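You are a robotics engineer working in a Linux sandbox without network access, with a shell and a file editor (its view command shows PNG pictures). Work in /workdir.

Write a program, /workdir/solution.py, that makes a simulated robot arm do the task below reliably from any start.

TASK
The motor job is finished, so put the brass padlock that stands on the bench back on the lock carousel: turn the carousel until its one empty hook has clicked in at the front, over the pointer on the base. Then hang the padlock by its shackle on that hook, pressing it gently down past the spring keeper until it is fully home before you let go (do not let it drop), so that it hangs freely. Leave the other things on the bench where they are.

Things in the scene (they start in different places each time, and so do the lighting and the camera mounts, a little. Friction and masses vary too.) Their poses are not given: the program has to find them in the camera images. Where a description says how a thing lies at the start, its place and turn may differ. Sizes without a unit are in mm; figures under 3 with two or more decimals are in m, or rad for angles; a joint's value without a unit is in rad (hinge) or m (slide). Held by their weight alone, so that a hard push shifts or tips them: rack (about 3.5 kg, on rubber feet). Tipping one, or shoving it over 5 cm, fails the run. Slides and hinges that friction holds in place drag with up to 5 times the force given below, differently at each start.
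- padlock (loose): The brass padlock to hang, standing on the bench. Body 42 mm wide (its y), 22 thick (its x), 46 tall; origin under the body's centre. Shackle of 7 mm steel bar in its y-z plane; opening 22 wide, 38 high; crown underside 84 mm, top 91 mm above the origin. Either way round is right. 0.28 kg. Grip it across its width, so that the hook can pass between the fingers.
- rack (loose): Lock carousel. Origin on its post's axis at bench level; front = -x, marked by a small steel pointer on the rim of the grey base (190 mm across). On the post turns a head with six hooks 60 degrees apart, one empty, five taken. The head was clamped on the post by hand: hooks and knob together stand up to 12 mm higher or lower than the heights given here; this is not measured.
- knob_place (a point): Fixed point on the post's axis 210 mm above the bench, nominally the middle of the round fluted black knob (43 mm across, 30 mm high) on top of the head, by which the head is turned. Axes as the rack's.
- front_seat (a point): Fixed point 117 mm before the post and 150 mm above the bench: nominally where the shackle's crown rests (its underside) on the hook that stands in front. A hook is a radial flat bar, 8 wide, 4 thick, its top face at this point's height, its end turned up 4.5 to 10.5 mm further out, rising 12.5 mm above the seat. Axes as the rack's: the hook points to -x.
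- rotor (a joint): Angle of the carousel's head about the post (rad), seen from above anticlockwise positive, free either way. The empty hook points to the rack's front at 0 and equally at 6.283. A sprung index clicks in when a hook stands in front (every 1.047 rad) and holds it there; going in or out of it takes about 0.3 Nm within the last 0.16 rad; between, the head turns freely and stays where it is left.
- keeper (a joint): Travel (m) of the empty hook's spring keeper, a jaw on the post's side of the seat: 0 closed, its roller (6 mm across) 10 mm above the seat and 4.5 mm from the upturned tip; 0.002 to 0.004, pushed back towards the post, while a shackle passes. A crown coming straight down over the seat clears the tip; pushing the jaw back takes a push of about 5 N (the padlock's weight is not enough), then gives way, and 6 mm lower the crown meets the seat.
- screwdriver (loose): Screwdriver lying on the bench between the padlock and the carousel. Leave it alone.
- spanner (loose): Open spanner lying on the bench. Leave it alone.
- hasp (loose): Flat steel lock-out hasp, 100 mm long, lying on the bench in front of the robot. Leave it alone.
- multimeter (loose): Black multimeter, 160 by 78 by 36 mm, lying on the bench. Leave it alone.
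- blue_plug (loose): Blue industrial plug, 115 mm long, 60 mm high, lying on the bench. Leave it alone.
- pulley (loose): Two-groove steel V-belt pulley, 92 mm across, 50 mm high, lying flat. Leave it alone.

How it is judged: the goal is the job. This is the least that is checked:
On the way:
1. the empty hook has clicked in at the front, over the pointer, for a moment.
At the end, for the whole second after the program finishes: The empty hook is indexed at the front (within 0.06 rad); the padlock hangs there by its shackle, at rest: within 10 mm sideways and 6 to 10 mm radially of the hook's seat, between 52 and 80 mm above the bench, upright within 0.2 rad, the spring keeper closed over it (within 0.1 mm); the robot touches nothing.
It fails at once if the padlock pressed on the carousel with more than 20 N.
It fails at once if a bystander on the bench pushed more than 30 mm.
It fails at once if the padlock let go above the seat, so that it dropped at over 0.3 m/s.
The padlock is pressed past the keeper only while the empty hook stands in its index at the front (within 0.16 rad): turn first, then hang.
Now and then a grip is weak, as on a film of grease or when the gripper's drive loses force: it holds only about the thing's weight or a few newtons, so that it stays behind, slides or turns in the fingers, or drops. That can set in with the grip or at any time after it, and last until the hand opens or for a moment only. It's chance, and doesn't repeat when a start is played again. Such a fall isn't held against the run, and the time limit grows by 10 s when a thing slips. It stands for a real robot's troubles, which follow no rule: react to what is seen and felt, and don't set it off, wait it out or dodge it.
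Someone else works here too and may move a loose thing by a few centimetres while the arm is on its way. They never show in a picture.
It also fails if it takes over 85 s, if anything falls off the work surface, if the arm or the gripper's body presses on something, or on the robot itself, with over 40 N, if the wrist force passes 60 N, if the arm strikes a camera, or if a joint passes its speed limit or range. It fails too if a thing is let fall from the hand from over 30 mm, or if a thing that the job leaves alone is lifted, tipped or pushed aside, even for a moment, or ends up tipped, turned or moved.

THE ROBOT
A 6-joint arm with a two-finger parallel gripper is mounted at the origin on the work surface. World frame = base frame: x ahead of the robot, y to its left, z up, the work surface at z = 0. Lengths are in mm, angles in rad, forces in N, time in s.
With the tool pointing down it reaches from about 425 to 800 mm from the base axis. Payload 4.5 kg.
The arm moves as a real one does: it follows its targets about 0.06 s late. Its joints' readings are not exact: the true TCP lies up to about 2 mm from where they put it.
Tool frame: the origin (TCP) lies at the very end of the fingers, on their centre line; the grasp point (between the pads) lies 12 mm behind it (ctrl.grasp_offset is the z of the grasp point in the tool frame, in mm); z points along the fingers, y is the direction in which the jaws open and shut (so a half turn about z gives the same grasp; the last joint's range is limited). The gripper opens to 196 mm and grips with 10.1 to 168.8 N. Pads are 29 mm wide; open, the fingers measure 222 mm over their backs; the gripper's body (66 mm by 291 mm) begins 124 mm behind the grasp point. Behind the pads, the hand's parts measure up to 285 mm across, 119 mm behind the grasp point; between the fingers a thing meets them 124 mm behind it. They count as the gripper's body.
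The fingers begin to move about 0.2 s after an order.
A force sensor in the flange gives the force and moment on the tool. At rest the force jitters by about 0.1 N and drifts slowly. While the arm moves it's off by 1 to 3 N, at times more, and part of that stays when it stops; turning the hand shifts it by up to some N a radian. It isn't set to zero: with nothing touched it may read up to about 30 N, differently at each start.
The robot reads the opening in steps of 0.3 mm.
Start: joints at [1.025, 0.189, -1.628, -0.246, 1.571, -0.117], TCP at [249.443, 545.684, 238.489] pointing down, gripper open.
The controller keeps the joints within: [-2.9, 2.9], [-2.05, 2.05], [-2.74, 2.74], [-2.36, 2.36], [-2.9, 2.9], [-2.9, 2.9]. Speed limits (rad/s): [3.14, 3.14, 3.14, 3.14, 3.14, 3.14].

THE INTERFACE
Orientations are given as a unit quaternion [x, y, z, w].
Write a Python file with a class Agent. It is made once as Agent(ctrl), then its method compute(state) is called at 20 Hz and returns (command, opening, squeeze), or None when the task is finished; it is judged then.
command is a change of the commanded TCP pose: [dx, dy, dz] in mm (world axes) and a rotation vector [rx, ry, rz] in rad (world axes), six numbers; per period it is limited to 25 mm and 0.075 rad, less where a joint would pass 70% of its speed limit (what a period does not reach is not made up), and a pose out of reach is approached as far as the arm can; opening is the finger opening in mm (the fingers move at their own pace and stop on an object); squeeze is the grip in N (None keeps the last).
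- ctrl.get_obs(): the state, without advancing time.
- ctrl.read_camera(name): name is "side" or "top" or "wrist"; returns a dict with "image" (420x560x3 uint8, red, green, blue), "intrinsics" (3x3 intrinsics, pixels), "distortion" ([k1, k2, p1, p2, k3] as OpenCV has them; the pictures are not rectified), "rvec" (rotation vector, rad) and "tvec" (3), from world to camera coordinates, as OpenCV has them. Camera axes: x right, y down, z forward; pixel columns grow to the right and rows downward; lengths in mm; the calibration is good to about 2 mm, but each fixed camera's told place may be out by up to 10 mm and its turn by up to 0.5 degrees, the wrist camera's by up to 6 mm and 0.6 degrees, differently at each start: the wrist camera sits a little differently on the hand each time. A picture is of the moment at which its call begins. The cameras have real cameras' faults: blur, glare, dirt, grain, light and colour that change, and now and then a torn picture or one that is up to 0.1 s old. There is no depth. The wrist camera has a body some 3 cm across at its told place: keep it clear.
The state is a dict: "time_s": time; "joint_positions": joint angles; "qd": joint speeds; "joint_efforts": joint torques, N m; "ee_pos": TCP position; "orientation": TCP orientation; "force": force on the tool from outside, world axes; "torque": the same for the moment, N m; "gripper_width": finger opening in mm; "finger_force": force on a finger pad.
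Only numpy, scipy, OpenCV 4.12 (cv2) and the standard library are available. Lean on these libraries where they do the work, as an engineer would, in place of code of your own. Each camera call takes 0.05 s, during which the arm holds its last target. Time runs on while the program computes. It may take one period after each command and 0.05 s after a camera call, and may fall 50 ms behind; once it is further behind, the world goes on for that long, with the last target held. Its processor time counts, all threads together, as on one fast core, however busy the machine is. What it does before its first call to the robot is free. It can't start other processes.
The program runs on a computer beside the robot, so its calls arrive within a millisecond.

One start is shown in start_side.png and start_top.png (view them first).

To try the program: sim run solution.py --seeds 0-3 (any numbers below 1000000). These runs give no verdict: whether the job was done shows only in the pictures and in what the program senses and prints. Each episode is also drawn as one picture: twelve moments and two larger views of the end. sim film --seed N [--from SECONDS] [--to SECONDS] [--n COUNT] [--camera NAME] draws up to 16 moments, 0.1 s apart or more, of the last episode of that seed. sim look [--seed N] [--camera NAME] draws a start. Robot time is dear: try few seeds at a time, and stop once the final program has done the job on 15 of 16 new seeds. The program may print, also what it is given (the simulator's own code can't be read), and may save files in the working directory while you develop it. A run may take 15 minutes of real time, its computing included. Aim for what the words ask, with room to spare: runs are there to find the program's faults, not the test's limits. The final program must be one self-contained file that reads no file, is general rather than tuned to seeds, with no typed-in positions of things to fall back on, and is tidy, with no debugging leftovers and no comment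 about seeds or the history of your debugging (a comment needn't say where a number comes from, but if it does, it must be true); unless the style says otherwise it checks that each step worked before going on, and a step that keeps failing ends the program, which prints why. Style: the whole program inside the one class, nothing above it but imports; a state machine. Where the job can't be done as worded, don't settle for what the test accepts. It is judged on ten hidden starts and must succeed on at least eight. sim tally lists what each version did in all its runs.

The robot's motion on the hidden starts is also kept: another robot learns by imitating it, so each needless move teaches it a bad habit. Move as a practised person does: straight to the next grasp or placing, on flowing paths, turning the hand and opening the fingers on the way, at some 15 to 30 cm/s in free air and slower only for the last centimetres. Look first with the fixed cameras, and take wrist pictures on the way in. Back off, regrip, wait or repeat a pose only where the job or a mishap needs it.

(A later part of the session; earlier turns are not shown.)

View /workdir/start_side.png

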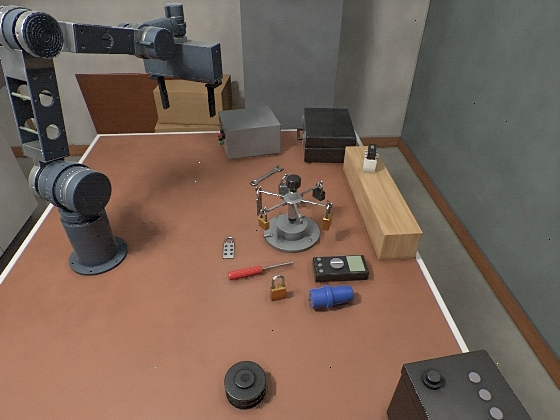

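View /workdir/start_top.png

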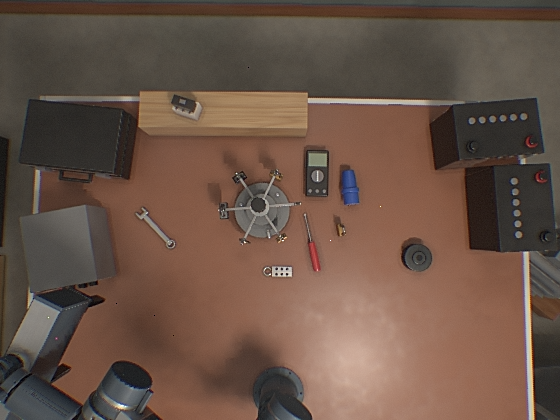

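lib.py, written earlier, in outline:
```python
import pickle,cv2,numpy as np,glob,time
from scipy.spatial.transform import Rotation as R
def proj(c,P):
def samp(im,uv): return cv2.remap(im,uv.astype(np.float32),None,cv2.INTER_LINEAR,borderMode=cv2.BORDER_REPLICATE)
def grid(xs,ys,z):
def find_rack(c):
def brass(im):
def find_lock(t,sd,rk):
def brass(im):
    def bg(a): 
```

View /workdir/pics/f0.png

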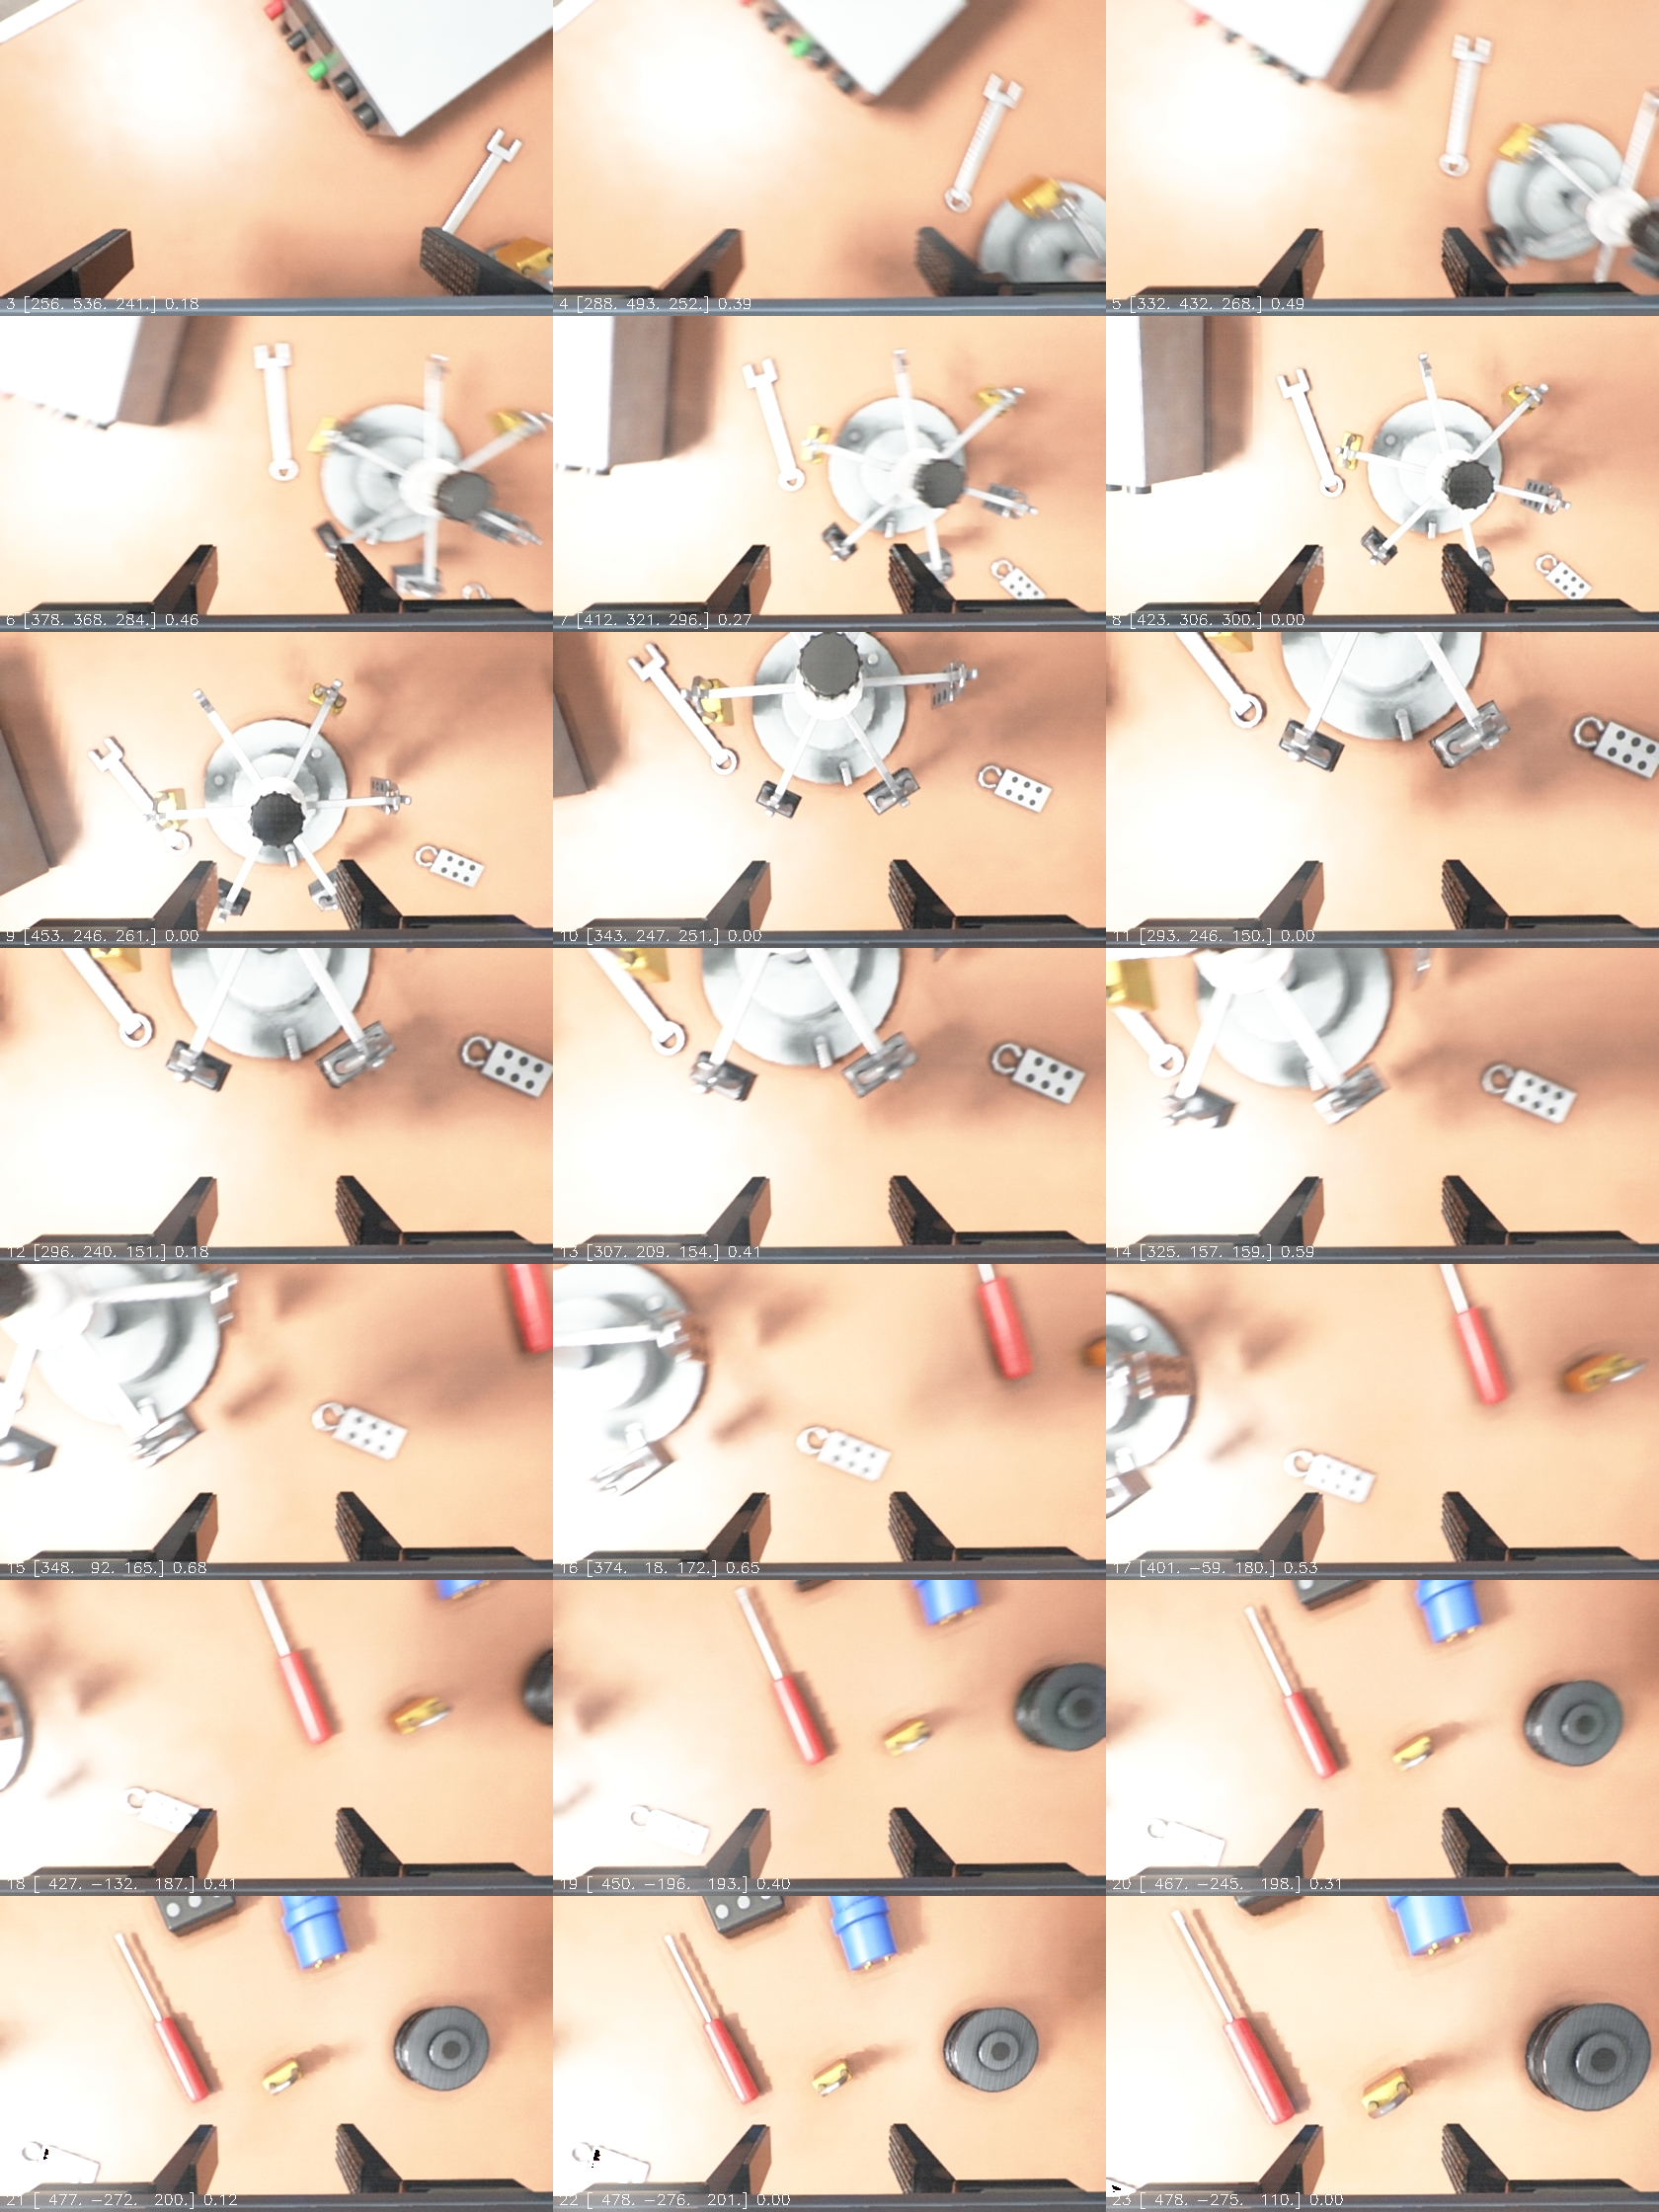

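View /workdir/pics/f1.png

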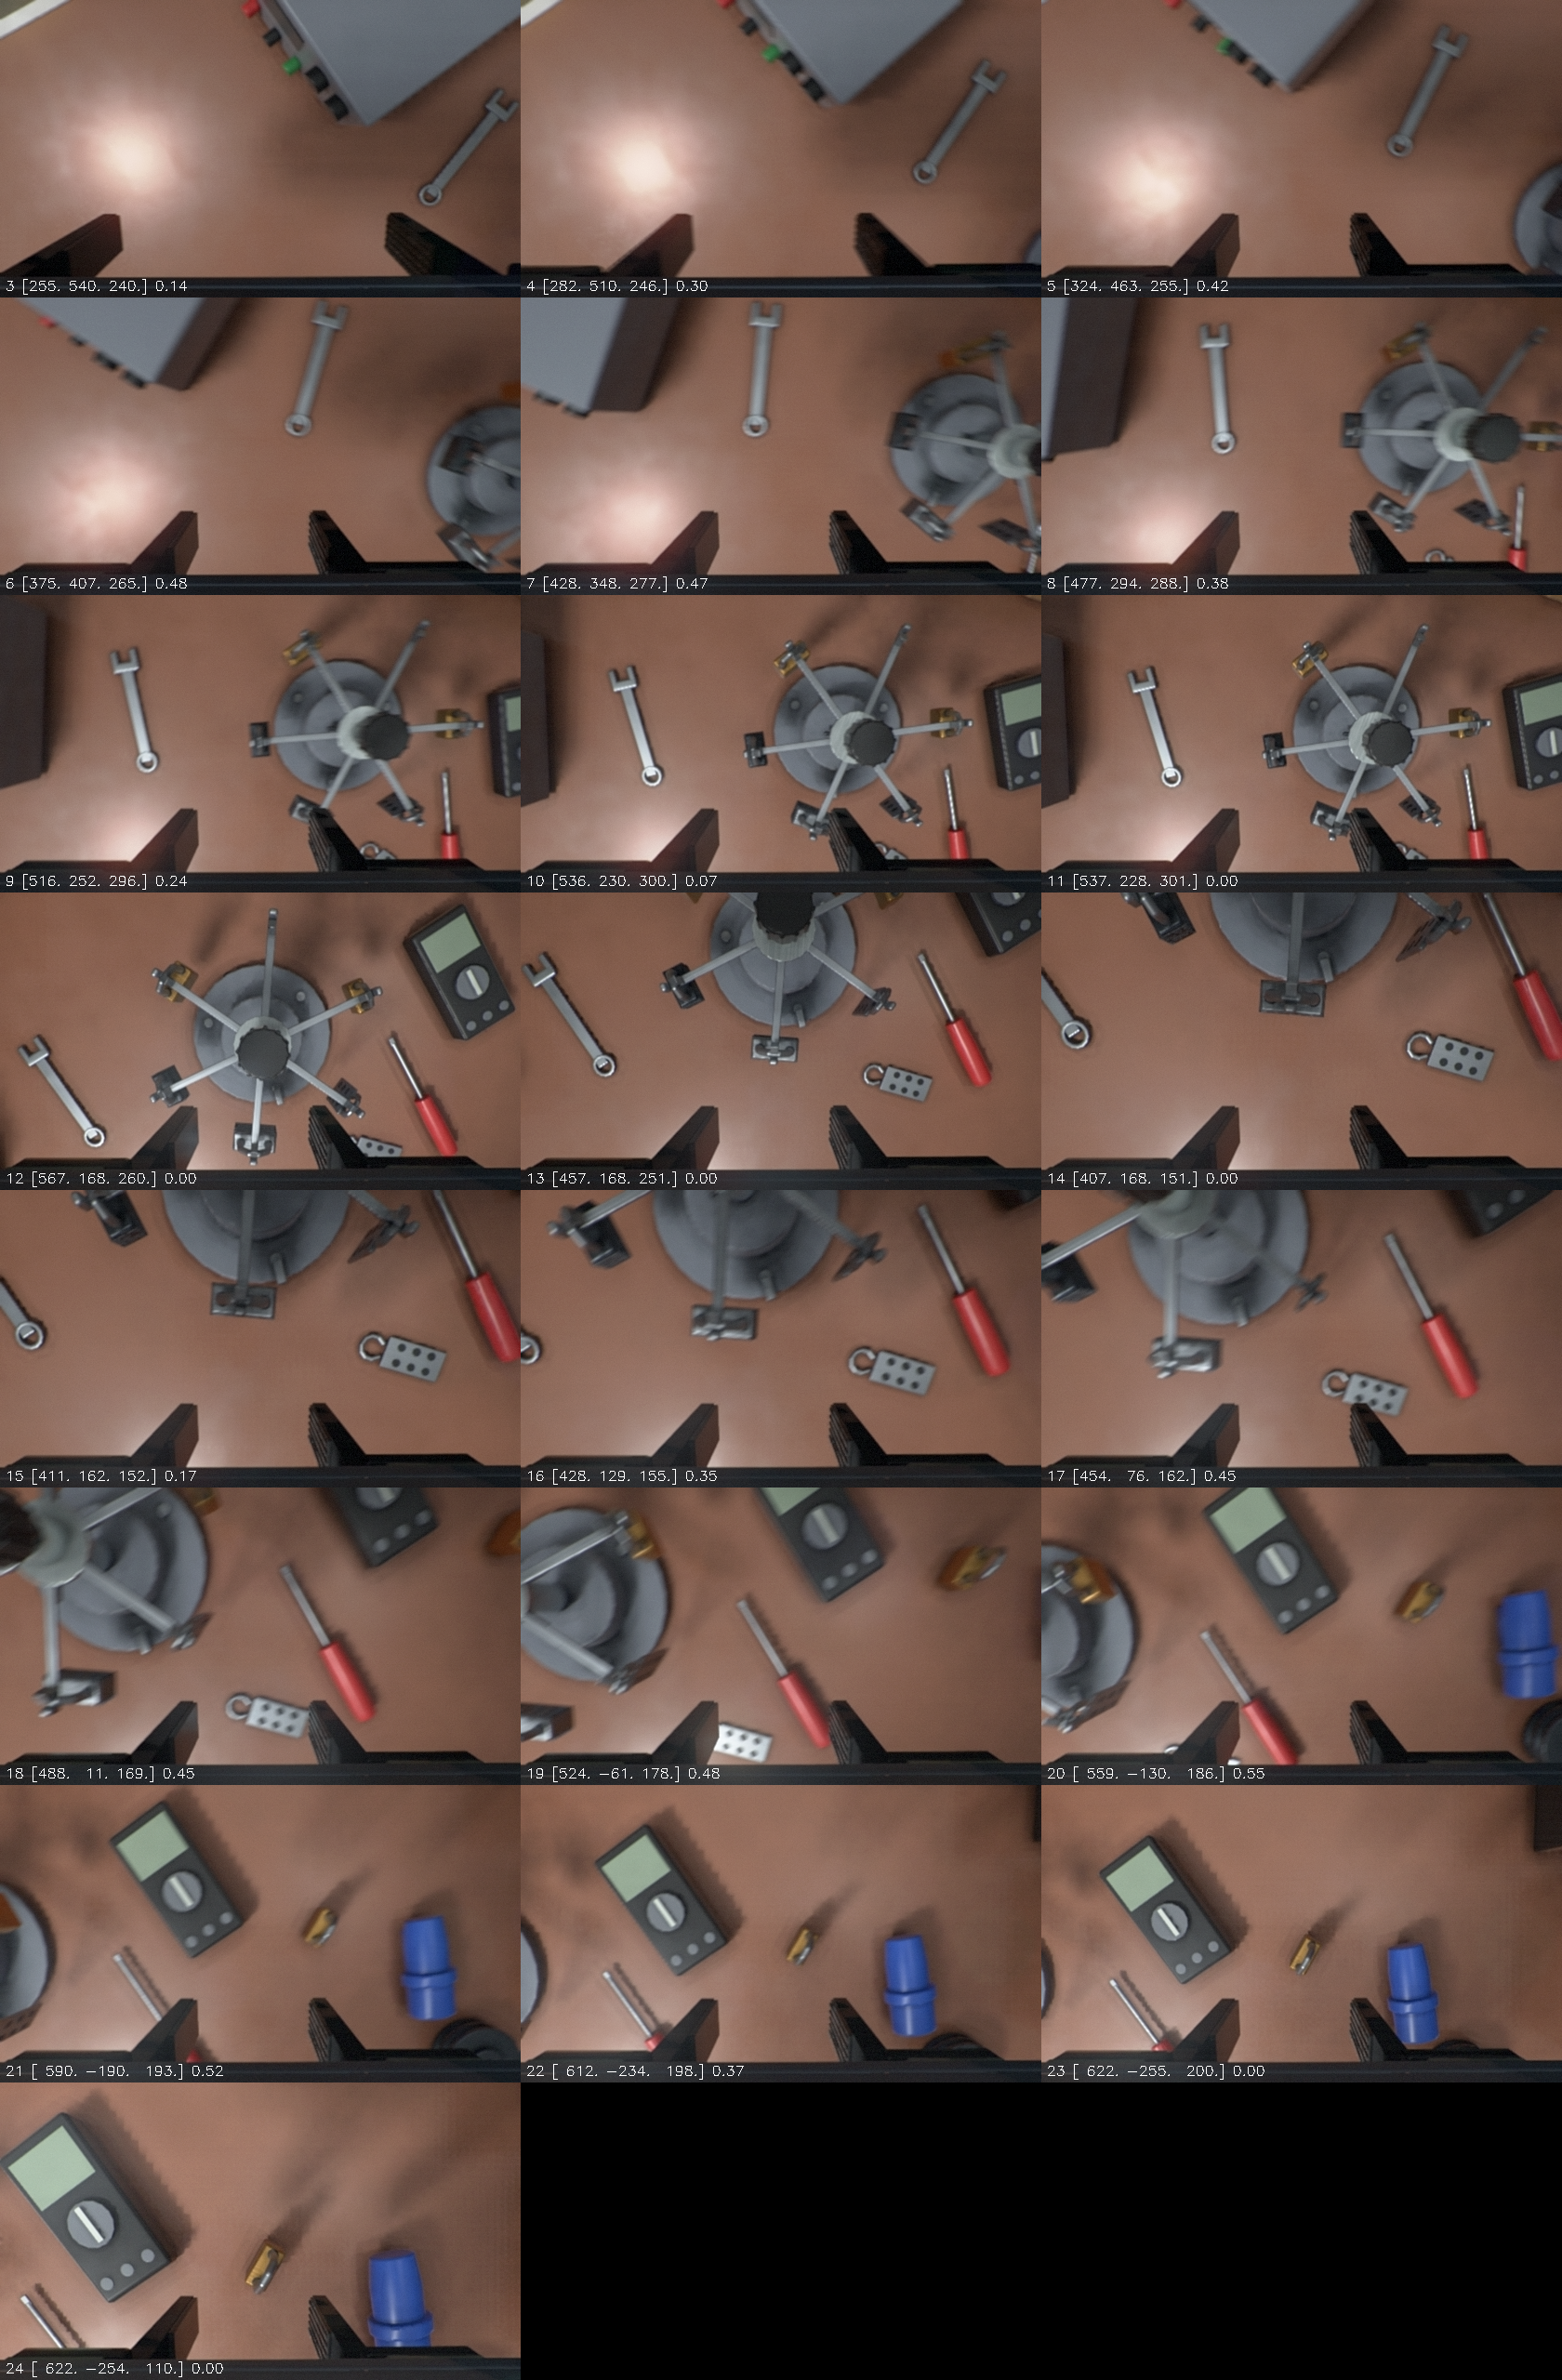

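```bash
cd /workdir; cat > v4.py <<'E'
from lib import *
A=pickle.load(open('data/fly_493_246.pkl','rb'))['pics'];B=pickle.load(open('data/fly_607_168.pkl','rb'))['pics']
def z(c,x,y,h,k): return cv2.resize(cv2.getRectSubPix(c['image'],(2*h,2*h),(x,y))[:,:,::-1],None,fx=k,fy=k,interpolation=cv2.INTER_CUBIC)
cv2.imwrite('pics/a.png',np.vstack([np.hstack([z(A[9],280,170,150,3),z(B[12],280,160,150,3)]),np.hstack([z(A[23],285,200,45,5),z(B[24],285,200,45,5),z(A[9],215,80,45,5),z(B[12],292,50,45,5)])]))
E
python3 v4.py
```

View /workdir/pics/a.png

View /workdir/pics/film_10_1.png

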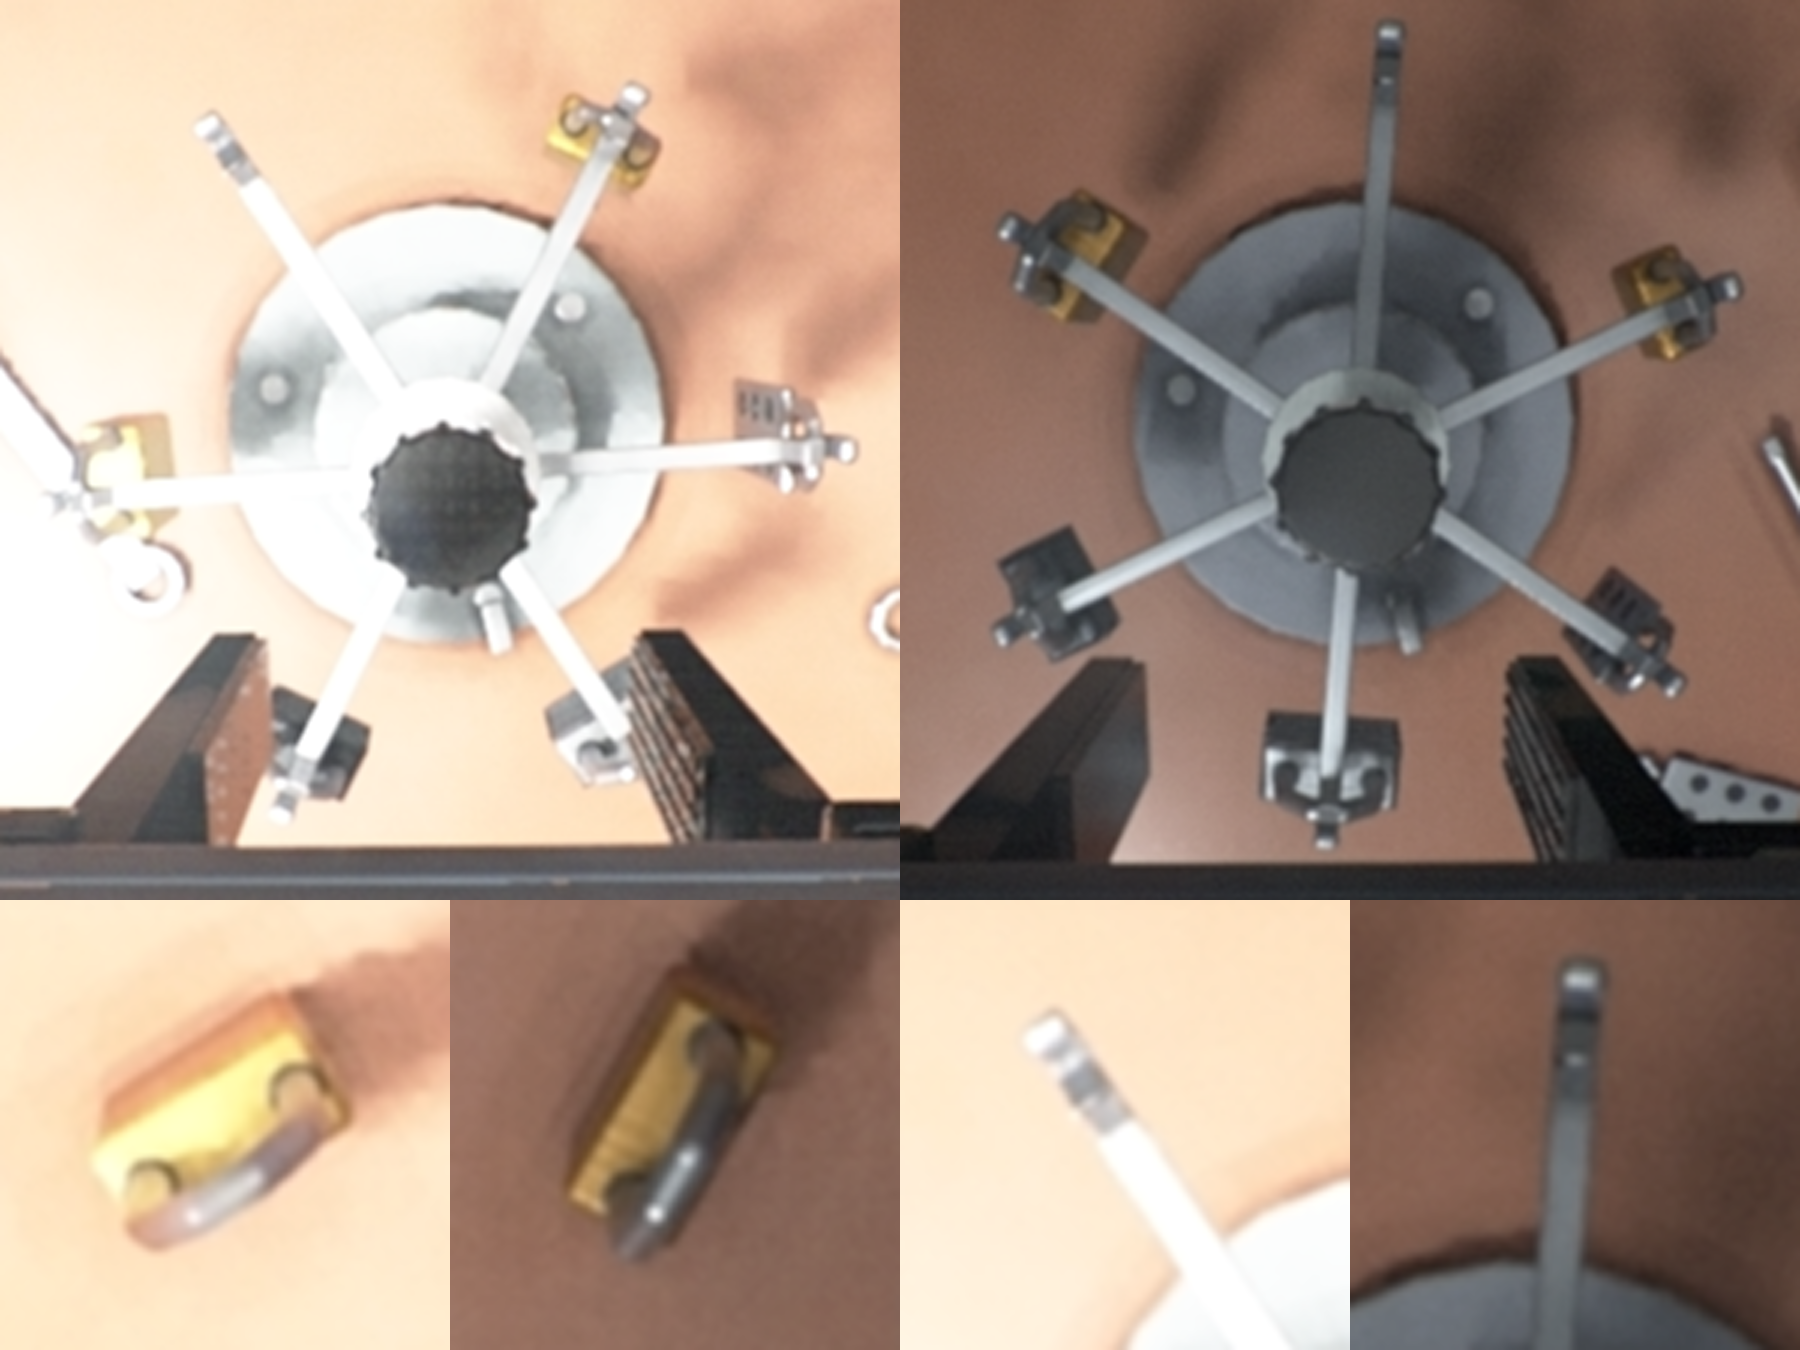

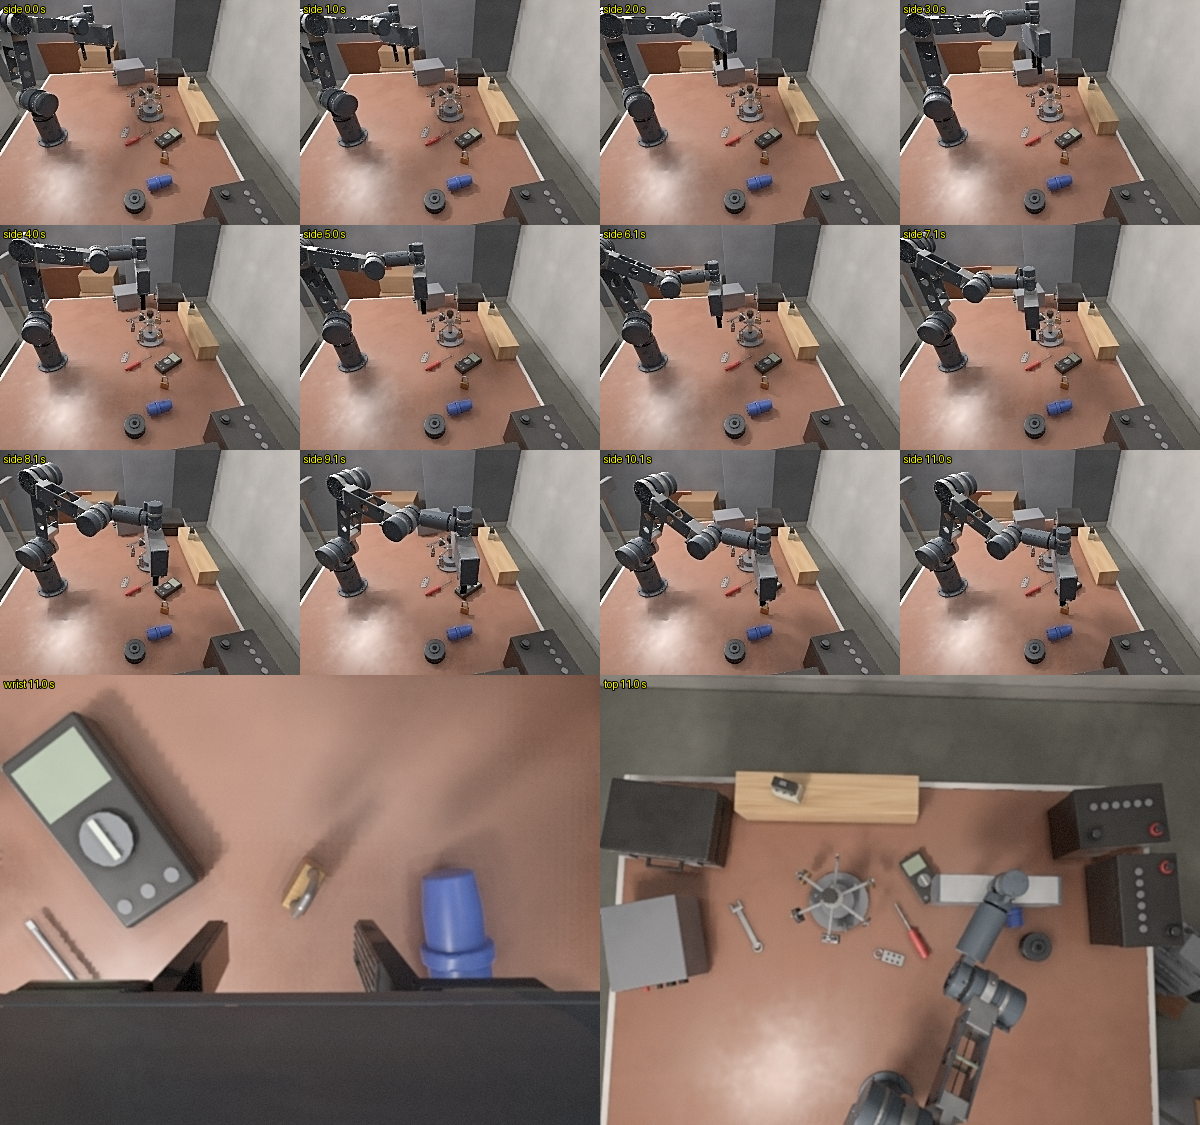

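```bash
cd /workdir; cat > v5.py <<'E'
from lib import *
D=[pickle.load(open(f,'rb')) for f in sorted(glob.glob('data/cap*'))]
o=[]
for d in [D[i] for i in (0,3,6,1)]:
    c=d['wrist'][0];st=d['st'];Rt=R.from_quat(st['orientation']).as_matrix();w=st['gripper_width']/2
    row=[]
    for s,x0 in((-1,20),(1,400)):
        im=(255*(c['image'][210:320,x0:x0+140,::-1]/255.)**.6).astype(np.uint8)
        im=cv2.resize(im,None,fx=6,fy=6,interpolation=cv2.INTER_CUBIC)
        for P in [(14.5,s*w,0),(-14.5,s*w,0),(14.5,s*(w+13),0),(14.5,s*w,-40),(14.5,s*(w+13),-40),(33,s*60,-135.5)]:
            u=(proj(c,Rt@P+st['ee_pos'])-[x0,210]+.5)*6; cv2.circle(im,tuple(u.astype(int)),3,(0,255,0),-1)
        row.append(im)
    o.append(np.hstack(row))
cv2.imwrite('pics/a.png',np.vstack(o[:3]))
E
python3 v5.py
```

View /workdir/pics/a.png

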